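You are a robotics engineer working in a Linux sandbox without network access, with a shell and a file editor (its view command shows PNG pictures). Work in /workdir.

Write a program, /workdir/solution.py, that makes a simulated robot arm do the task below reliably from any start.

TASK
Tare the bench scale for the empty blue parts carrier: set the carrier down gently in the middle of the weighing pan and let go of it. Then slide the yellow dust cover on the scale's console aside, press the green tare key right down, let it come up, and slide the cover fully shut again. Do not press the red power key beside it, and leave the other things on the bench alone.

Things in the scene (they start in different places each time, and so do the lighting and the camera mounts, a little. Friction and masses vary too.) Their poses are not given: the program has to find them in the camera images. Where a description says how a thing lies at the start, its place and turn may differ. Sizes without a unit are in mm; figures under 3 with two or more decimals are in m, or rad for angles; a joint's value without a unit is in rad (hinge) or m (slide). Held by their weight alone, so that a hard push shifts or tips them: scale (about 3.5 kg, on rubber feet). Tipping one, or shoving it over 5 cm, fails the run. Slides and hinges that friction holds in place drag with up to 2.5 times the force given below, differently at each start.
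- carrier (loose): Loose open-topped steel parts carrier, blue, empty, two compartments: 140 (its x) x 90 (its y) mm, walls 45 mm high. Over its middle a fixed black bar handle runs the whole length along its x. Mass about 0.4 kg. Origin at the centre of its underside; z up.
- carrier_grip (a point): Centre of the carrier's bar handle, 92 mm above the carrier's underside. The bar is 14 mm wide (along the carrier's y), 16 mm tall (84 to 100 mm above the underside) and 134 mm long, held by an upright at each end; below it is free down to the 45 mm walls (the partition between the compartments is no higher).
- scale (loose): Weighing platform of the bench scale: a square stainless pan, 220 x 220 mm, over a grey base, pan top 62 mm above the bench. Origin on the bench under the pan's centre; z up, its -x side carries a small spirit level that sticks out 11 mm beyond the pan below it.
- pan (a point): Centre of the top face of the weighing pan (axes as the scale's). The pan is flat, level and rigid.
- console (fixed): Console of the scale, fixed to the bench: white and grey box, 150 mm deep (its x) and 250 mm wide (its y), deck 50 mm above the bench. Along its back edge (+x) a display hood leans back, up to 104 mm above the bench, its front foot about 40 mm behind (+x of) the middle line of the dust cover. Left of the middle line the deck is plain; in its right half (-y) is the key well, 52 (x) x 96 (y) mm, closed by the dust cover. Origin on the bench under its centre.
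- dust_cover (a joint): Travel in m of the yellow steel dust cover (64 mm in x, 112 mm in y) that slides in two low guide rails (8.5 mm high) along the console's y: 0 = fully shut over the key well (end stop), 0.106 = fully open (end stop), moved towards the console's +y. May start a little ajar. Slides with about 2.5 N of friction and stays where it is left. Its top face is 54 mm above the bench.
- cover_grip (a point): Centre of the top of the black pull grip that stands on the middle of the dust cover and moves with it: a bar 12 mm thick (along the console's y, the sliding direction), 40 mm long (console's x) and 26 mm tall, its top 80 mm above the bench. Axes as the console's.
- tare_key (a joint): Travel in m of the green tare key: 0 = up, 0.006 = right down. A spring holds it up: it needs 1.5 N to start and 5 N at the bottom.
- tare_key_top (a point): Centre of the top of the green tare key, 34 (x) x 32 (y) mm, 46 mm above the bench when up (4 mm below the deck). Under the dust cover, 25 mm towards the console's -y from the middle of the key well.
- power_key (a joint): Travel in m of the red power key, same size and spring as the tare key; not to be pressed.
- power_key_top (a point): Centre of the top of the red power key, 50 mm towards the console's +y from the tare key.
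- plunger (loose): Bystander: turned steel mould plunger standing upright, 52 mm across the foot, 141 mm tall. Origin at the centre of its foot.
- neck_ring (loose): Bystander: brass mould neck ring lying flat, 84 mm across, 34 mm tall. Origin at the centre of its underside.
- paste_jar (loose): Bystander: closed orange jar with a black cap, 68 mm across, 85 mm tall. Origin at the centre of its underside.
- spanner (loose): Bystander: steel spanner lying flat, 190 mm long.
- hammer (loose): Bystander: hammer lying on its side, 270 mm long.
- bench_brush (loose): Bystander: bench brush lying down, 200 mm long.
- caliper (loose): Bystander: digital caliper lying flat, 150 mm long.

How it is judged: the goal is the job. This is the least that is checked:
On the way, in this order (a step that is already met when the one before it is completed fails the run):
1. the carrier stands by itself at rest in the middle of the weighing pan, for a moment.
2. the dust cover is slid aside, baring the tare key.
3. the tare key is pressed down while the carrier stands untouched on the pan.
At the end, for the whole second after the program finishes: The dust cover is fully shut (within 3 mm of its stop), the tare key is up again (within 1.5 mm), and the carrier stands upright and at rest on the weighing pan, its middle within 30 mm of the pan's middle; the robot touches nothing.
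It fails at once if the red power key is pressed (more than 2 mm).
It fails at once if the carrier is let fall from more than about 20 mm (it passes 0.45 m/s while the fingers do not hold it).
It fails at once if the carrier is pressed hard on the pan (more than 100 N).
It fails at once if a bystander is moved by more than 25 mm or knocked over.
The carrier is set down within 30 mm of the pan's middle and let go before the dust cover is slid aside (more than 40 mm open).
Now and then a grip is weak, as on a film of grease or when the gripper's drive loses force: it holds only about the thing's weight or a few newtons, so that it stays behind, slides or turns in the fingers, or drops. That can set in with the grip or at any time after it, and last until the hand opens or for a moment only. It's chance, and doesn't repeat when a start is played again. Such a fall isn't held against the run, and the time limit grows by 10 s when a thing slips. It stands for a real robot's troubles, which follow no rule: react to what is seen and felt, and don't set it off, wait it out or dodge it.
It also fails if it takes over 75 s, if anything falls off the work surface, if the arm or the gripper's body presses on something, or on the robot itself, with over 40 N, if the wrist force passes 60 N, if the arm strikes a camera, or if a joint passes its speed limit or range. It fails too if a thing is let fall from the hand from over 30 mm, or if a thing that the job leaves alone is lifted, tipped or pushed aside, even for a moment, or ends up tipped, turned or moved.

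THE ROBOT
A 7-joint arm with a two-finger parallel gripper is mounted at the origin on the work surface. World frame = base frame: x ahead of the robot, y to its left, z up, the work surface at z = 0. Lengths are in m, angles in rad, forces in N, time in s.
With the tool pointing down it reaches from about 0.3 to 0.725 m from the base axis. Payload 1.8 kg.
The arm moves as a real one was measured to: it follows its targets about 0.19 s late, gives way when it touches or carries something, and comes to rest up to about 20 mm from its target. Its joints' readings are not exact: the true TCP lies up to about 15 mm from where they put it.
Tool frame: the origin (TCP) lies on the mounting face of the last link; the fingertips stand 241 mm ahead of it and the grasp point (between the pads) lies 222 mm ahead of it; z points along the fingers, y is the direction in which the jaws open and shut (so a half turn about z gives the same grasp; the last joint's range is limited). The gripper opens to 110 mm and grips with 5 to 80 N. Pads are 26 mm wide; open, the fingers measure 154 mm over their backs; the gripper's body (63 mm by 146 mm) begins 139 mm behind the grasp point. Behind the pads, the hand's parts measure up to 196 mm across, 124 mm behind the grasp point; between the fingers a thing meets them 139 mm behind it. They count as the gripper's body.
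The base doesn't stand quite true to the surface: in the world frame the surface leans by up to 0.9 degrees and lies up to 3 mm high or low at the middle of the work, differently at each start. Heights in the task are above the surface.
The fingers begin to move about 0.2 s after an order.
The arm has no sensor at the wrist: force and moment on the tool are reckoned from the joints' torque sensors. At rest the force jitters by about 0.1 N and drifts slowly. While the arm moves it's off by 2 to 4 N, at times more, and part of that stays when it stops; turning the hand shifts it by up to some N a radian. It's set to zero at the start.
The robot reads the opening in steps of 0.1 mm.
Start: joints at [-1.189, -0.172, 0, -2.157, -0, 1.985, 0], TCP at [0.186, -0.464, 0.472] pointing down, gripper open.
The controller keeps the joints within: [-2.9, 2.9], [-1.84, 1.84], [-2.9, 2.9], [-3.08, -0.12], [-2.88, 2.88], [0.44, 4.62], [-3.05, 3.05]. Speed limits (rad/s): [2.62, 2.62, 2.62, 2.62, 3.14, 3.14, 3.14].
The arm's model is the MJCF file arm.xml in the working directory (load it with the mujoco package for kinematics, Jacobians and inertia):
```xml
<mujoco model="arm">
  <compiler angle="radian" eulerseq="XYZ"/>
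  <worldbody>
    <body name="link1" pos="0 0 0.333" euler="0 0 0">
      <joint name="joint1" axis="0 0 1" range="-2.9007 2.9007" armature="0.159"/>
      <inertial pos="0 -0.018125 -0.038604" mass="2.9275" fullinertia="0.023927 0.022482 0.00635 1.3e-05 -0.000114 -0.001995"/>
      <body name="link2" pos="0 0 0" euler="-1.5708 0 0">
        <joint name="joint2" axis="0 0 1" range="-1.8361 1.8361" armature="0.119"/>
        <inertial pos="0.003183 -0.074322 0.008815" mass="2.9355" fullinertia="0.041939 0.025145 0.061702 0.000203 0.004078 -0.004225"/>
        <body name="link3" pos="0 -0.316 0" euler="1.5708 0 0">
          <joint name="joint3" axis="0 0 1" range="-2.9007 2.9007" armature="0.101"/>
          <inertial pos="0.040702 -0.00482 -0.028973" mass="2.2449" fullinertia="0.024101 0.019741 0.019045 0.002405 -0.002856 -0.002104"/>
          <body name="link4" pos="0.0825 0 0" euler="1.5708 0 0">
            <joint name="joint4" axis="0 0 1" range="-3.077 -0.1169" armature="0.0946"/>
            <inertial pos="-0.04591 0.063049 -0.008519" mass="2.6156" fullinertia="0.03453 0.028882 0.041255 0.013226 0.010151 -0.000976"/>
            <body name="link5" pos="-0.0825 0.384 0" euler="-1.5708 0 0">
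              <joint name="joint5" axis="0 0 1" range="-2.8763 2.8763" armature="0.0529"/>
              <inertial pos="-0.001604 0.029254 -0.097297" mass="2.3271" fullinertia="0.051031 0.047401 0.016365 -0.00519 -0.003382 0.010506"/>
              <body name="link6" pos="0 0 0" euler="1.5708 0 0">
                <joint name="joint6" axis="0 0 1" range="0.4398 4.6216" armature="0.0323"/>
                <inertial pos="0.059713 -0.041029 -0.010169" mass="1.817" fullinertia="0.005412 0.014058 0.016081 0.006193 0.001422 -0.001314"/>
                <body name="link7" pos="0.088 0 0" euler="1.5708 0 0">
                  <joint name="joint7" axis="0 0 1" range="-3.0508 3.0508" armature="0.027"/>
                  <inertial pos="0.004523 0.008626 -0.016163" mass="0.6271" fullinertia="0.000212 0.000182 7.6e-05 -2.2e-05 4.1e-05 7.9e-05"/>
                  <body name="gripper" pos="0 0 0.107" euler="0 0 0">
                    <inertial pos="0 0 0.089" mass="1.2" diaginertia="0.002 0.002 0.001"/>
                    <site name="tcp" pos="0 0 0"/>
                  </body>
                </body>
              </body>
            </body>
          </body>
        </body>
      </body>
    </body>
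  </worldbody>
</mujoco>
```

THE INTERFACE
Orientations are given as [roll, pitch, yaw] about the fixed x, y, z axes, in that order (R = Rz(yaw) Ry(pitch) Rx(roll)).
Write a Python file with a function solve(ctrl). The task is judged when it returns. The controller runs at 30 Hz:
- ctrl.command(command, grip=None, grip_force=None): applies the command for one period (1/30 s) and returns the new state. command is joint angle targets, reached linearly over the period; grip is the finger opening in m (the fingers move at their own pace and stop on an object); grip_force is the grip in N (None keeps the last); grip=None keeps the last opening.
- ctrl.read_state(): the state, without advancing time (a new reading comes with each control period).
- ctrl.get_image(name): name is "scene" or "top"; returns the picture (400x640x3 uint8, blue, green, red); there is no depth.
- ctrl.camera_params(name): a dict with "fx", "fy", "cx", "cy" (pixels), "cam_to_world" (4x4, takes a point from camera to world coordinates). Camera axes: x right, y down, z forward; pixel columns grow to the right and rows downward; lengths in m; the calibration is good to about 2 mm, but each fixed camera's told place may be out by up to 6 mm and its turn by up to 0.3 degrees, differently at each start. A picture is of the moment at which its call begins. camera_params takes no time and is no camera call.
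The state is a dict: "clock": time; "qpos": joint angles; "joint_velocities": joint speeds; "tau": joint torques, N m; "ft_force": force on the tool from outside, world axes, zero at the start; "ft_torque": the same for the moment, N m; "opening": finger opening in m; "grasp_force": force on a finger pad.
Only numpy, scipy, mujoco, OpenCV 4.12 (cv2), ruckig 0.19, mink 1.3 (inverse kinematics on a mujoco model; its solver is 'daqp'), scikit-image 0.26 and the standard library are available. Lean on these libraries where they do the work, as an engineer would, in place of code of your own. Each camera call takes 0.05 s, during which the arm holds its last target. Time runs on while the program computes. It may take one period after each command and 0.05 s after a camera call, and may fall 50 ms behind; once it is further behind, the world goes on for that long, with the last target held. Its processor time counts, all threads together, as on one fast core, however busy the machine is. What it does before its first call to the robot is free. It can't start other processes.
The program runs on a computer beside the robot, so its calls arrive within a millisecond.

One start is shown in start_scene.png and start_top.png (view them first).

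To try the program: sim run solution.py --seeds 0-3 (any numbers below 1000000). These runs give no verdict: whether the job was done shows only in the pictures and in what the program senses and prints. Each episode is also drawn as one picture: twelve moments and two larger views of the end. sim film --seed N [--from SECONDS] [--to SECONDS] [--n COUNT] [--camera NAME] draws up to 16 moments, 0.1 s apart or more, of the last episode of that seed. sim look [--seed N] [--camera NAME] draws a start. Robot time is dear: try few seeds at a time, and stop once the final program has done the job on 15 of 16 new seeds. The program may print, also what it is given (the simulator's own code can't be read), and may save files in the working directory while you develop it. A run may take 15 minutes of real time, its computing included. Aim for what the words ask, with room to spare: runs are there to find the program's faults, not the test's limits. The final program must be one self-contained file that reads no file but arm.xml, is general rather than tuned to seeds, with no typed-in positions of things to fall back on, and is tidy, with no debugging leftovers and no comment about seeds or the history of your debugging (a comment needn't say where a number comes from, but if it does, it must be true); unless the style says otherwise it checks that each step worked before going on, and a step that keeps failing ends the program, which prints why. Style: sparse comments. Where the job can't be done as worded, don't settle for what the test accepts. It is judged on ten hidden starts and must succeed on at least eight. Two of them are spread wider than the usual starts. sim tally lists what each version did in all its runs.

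View /workdir/start_scene.png

View /workdir/start_top.png

```bash
cd /workdir; ls -la; sim --help; sim run --help; sim look --help; sim film --help; nproc; python -V
```

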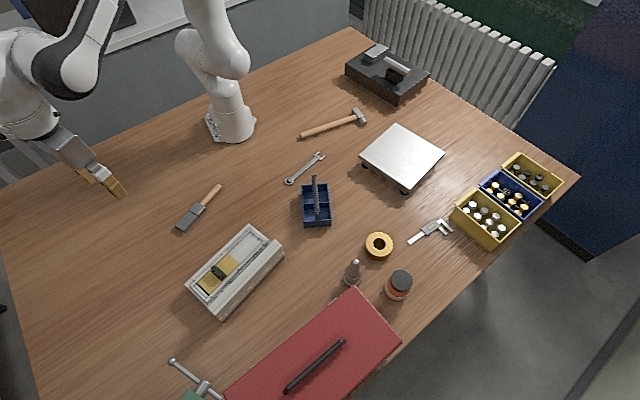

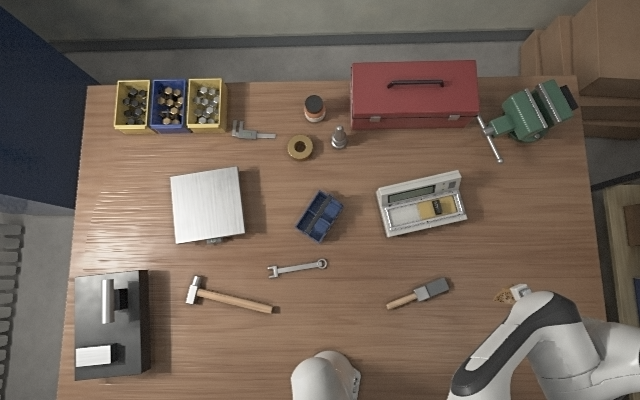

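```text
total 752
drwxr-xr-x  3 agent agent   4096 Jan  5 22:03 .
drwxr-xr-x 23 root  root    4096 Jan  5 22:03 ..
-rw-r--r--  1 agent agent   2514 Jan  1  1970 arm.xml
drwxr-xr-x  2 agent agent   4096 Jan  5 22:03 pics
-rw-r--r--  1 agent agent 412413 Jan  1  1970 start_scene.png
-rw-r--r--  1 agent agent 337949 Jan  1  1970 start_top.png
usage: sim [-h] {run,look,film,tally} ...

positional arguments:
  {run,look,film,tally}

options:
  -h, --help            show this help message and exit
usage: sim run [-h] [--seeds SEEDS] [--film] program

positional arguments:
  program

options:
  -h, --help     show this help message and exit
  --seeds SEEDS
  --film
usage: sim look [-h] [--seed SEED] [--camera CAMERA]

options:
  -h, --help       show this help message and exit
  --seed SEED
  --camera CAMERA
usage: sim film [-h] [--seed SEED] [--from START] [--to STOP] [--n N]
                [--camera CAMERA]

options:
  -h, --help       show this help message and exit
  --seed SEED
  --from START
  --to STOP
  --n N
  --camera CAMERA
4
Python 3.13.15
```

```bash
cd /workdir; for s in 0 1 2; do sim look --seed $s; done; sim look --seed 3 --camera top; ls -la . pics; sim tally
```

```text
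picture: /workdir/pics/look_1.png
picture: /workdir/pics/look_2.png
picture: /workdir/pics/look_3.png
picture: /workdir/pics/look_4.png
.:
total 752
drwxr-xr-x  3 agent agent   4096 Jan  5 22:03 .
drwxr-xr-x 23 root  root    4096 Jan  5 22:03 ..
-rw-r--r--  1 agent agent   2514 Jan  1  1970 arm.xml
drwxr-xr-x  2 agent agent   4096 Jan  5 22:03 pics
-rw-r--r--  1 agent agent 412413 Jan  1  1970 start_scene.png
-rw-r--r--  1 agent agent 337949 Jan  1  1970 start_top.png

pics:
total 1536
drwxr-xr-x 2 agent agent   4096 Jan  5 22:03 .
drwxr-xr-x 3 agent agent   4096 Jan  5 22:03 ..
-rw-r--r-- 1 agent agent 400336 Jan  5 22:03 look_1.png
-rw-r--r-- 1 agent agent 406051 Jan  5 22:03 look_2.png
-rw-r--r-- 1 agent agent 408632 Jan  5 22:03 look_3.png
-rw-r--r-- 1 agent agent 341014 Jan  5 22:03 look_4.png
no runs yet
```

View /workdir/pics/look_1.png

View /workdir/pics/look_2.png

View /workdir/pics/look_4.png

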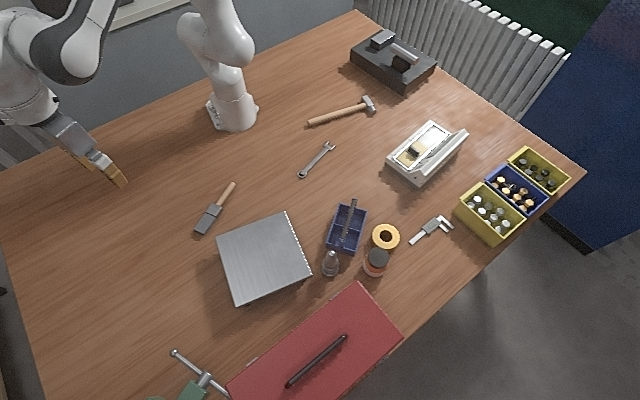

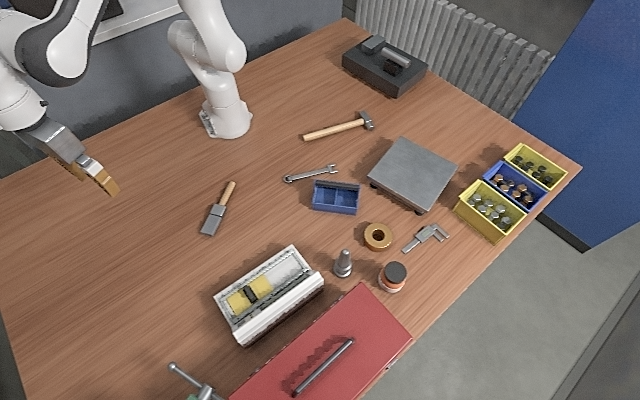

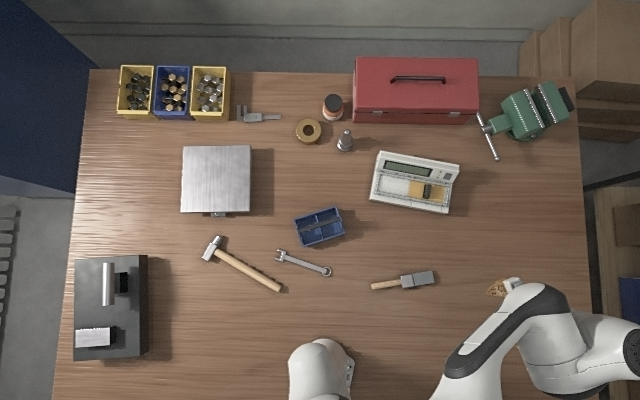

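```bash
cd /workdir; mkdir -p dev data; cat > dev/cap.py <<'E'
import numpy as np, pickle, glob
def solve(ctrl):
    d={n:dict(p=ctrl.camera_params(n),im=[ctrl.get_image(n) for _ in range(3)]) for n in('top','scene')}
    d['s']=ctrl.read_state()
    key='%.5f'%np.array(d['top']['p']['cam_to_world'])[0,3]
    pickle.dump(d,open('/workdir/data/cap_%s.pkl'%key,'wb'))
    print(key); 
    for n in('top','scene'):print(d[n]['p'])
    print(d['s'])
E
time sim run dev/cap.py --seeds 0-7 > dev/cap.log; head -40 dev/cap.log; ls data
```

```text
seed 0: ran (1.6 s)
  peaks (forces smoothed over 0.04 s; joint_speed as a share of its limit): {'wrist_N': 0.06, 'joint_speed': 0.0}
  printed:
    0.32035
    {'fx': 373.73177177881496, 'fy': 373.73177177881496, 'cx': 319.292230408605, 'cy': 203.42237440748164, 'cam_to_world': array([[-0.00730945, -0.98626504,  0.16500864,  0.32034734],
           [-0.99995204,  0.00828463,  0.00522237, -0.01168094],
           [-0.00651767, -0.16496256, -0.98627829,  1.21033962],
           [ 0.        ,  0.        ,  0.        ,  1.        ]])}
    {'fx': 326.4036652363302, 'fy': 326.4036652363302, 'cx': 317.09460646512827, 'cy': 195.48125839782716, 'cam_to_world': array([[ 0.60913775,  0.68354726, -0.40213722,  0.90301356],
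           [ 0.79302104, -0.51968649,  0.31787353, -0.3130602 ],
           [ 0.0082963 , -0.51253205, -0.85862802,  0.94927099],
           [ 0.        ,  0.        ,  0.        ,  1.        ]])}
    {'clock': 0.3, 'qpos': array([-1.18900389e+00, -1.68822858e-01, -1.85168003e-06, -2.16326293e+00,
            3.43420653e-06,  1.98477011e+00, -1.38083100e-07]), 'joint_velocities': array([ 0.00072002,  0.00047528, -0.00042982, -0.00056264, -0.00027063,
           -0.0001666 , -0.00042099]), 'tau': array([  0.04318059, -27.84419493,  -0.17312351,  26.22580269,
             0.79031728,   2.89499982,   0.051897  ]), 'ft_force': array([-0.11397349, -0.2470554 , -0.01946304]), 'ft_torque': array([-0.03986481,  0.02539513, -0.01796008]), 'grasp_force': 0.0, 'opening': 0.11046399999999999}
seed 1: ran (1.6 s)
  peaks (forces smoothed over 0.04 s; joint_speed as a share of its limit): {'wrist_N': 0.06, 'joint_speed': 0.0}
  printed:
    0.31781
    {'fx': 373.73177177881496, 'fy': 373.73177177881496, 'cx': 319.292230408605, 'cy': 203.42237440748164, 'cam_to_world': array([[-1.99351915e-02, -9.86673865e-01,  1.61484587e-01,
             3.17810303e-01],
           [-9.99796332e-01,  2.01811972e-02, -1.16862757e-04,
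             1.00083771e-02],
           [-3.14364687e-03, -1.61454028e-01, -9.86875227e-01,
             1.23102953e+00],
           [ 0.00000000e+00,  0.00000000e+00,  0.00000000e+00,
             1.00000000e+00]])}
    {'fx': 326.4036652363302, 'fy': 326.4036652363302, 'cx': 317.09460646512827, 'cy': 195.48125839782716, 'cam_to_world': array([[ 0.6386649 ,  0.64419075, -0.42086271,  0.91683245],
           [ 0.76948144, -0.53633094,  0.34676713, -0.32579194],
           [-0.00233751, -0.54531404, -0.83822857,  0.90600847],
           [ 0.        ,  0.        ,  0.        ,  1.        ]])}
    {'clock': 0.3, 'qpos': array([-1.18899968e+00, -1.68841125e-01, -5.88569271e-07, -2.16327475e+00,
           -1.34515007e-06,  1.98476516e+00, -2.28097943e-06]), 'joint_velocities': array([ 7.40119040e-05, -1.33262945e-04, -3.01177710e-04,  5.78583200e-04,
           -5.51818904e-04,  4.46280732e-04, -1.10040867e-04]), 'tau': array([  0.32953099, -28.00518433,   0.21350107,  26.25143748,
             0.78926144,   2.9318275 ,   0.04986807]), 'ft_force': array([-0.05804538,  0.07586103, -0.02609518]), 'ft_torque': array([ 0.0181291 , -0.00683354, -0.01288131]), 'grasp_force': 0.0, 'opening': 0.11046399999999999}
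seed 2: ran (1.6 s)
  peaks (forces smoothed over 0.04 s; joint_speed as a share of its limit): {'wrist_N': 0.08, 'joint_speed': 0.0}
  printed:
    0.31070
cap_0.29080.pkl
cap_0.30864.pkl
cap_0.31070.pkl
cap_0.31282.pkl
cap_0.31447.pkl
cap_0.31781.pkl
cap_0.32035.pkl
cap_0.35274.pkl

real	0m7.552s
user	0m0.023s
sys	0m0.005s
```

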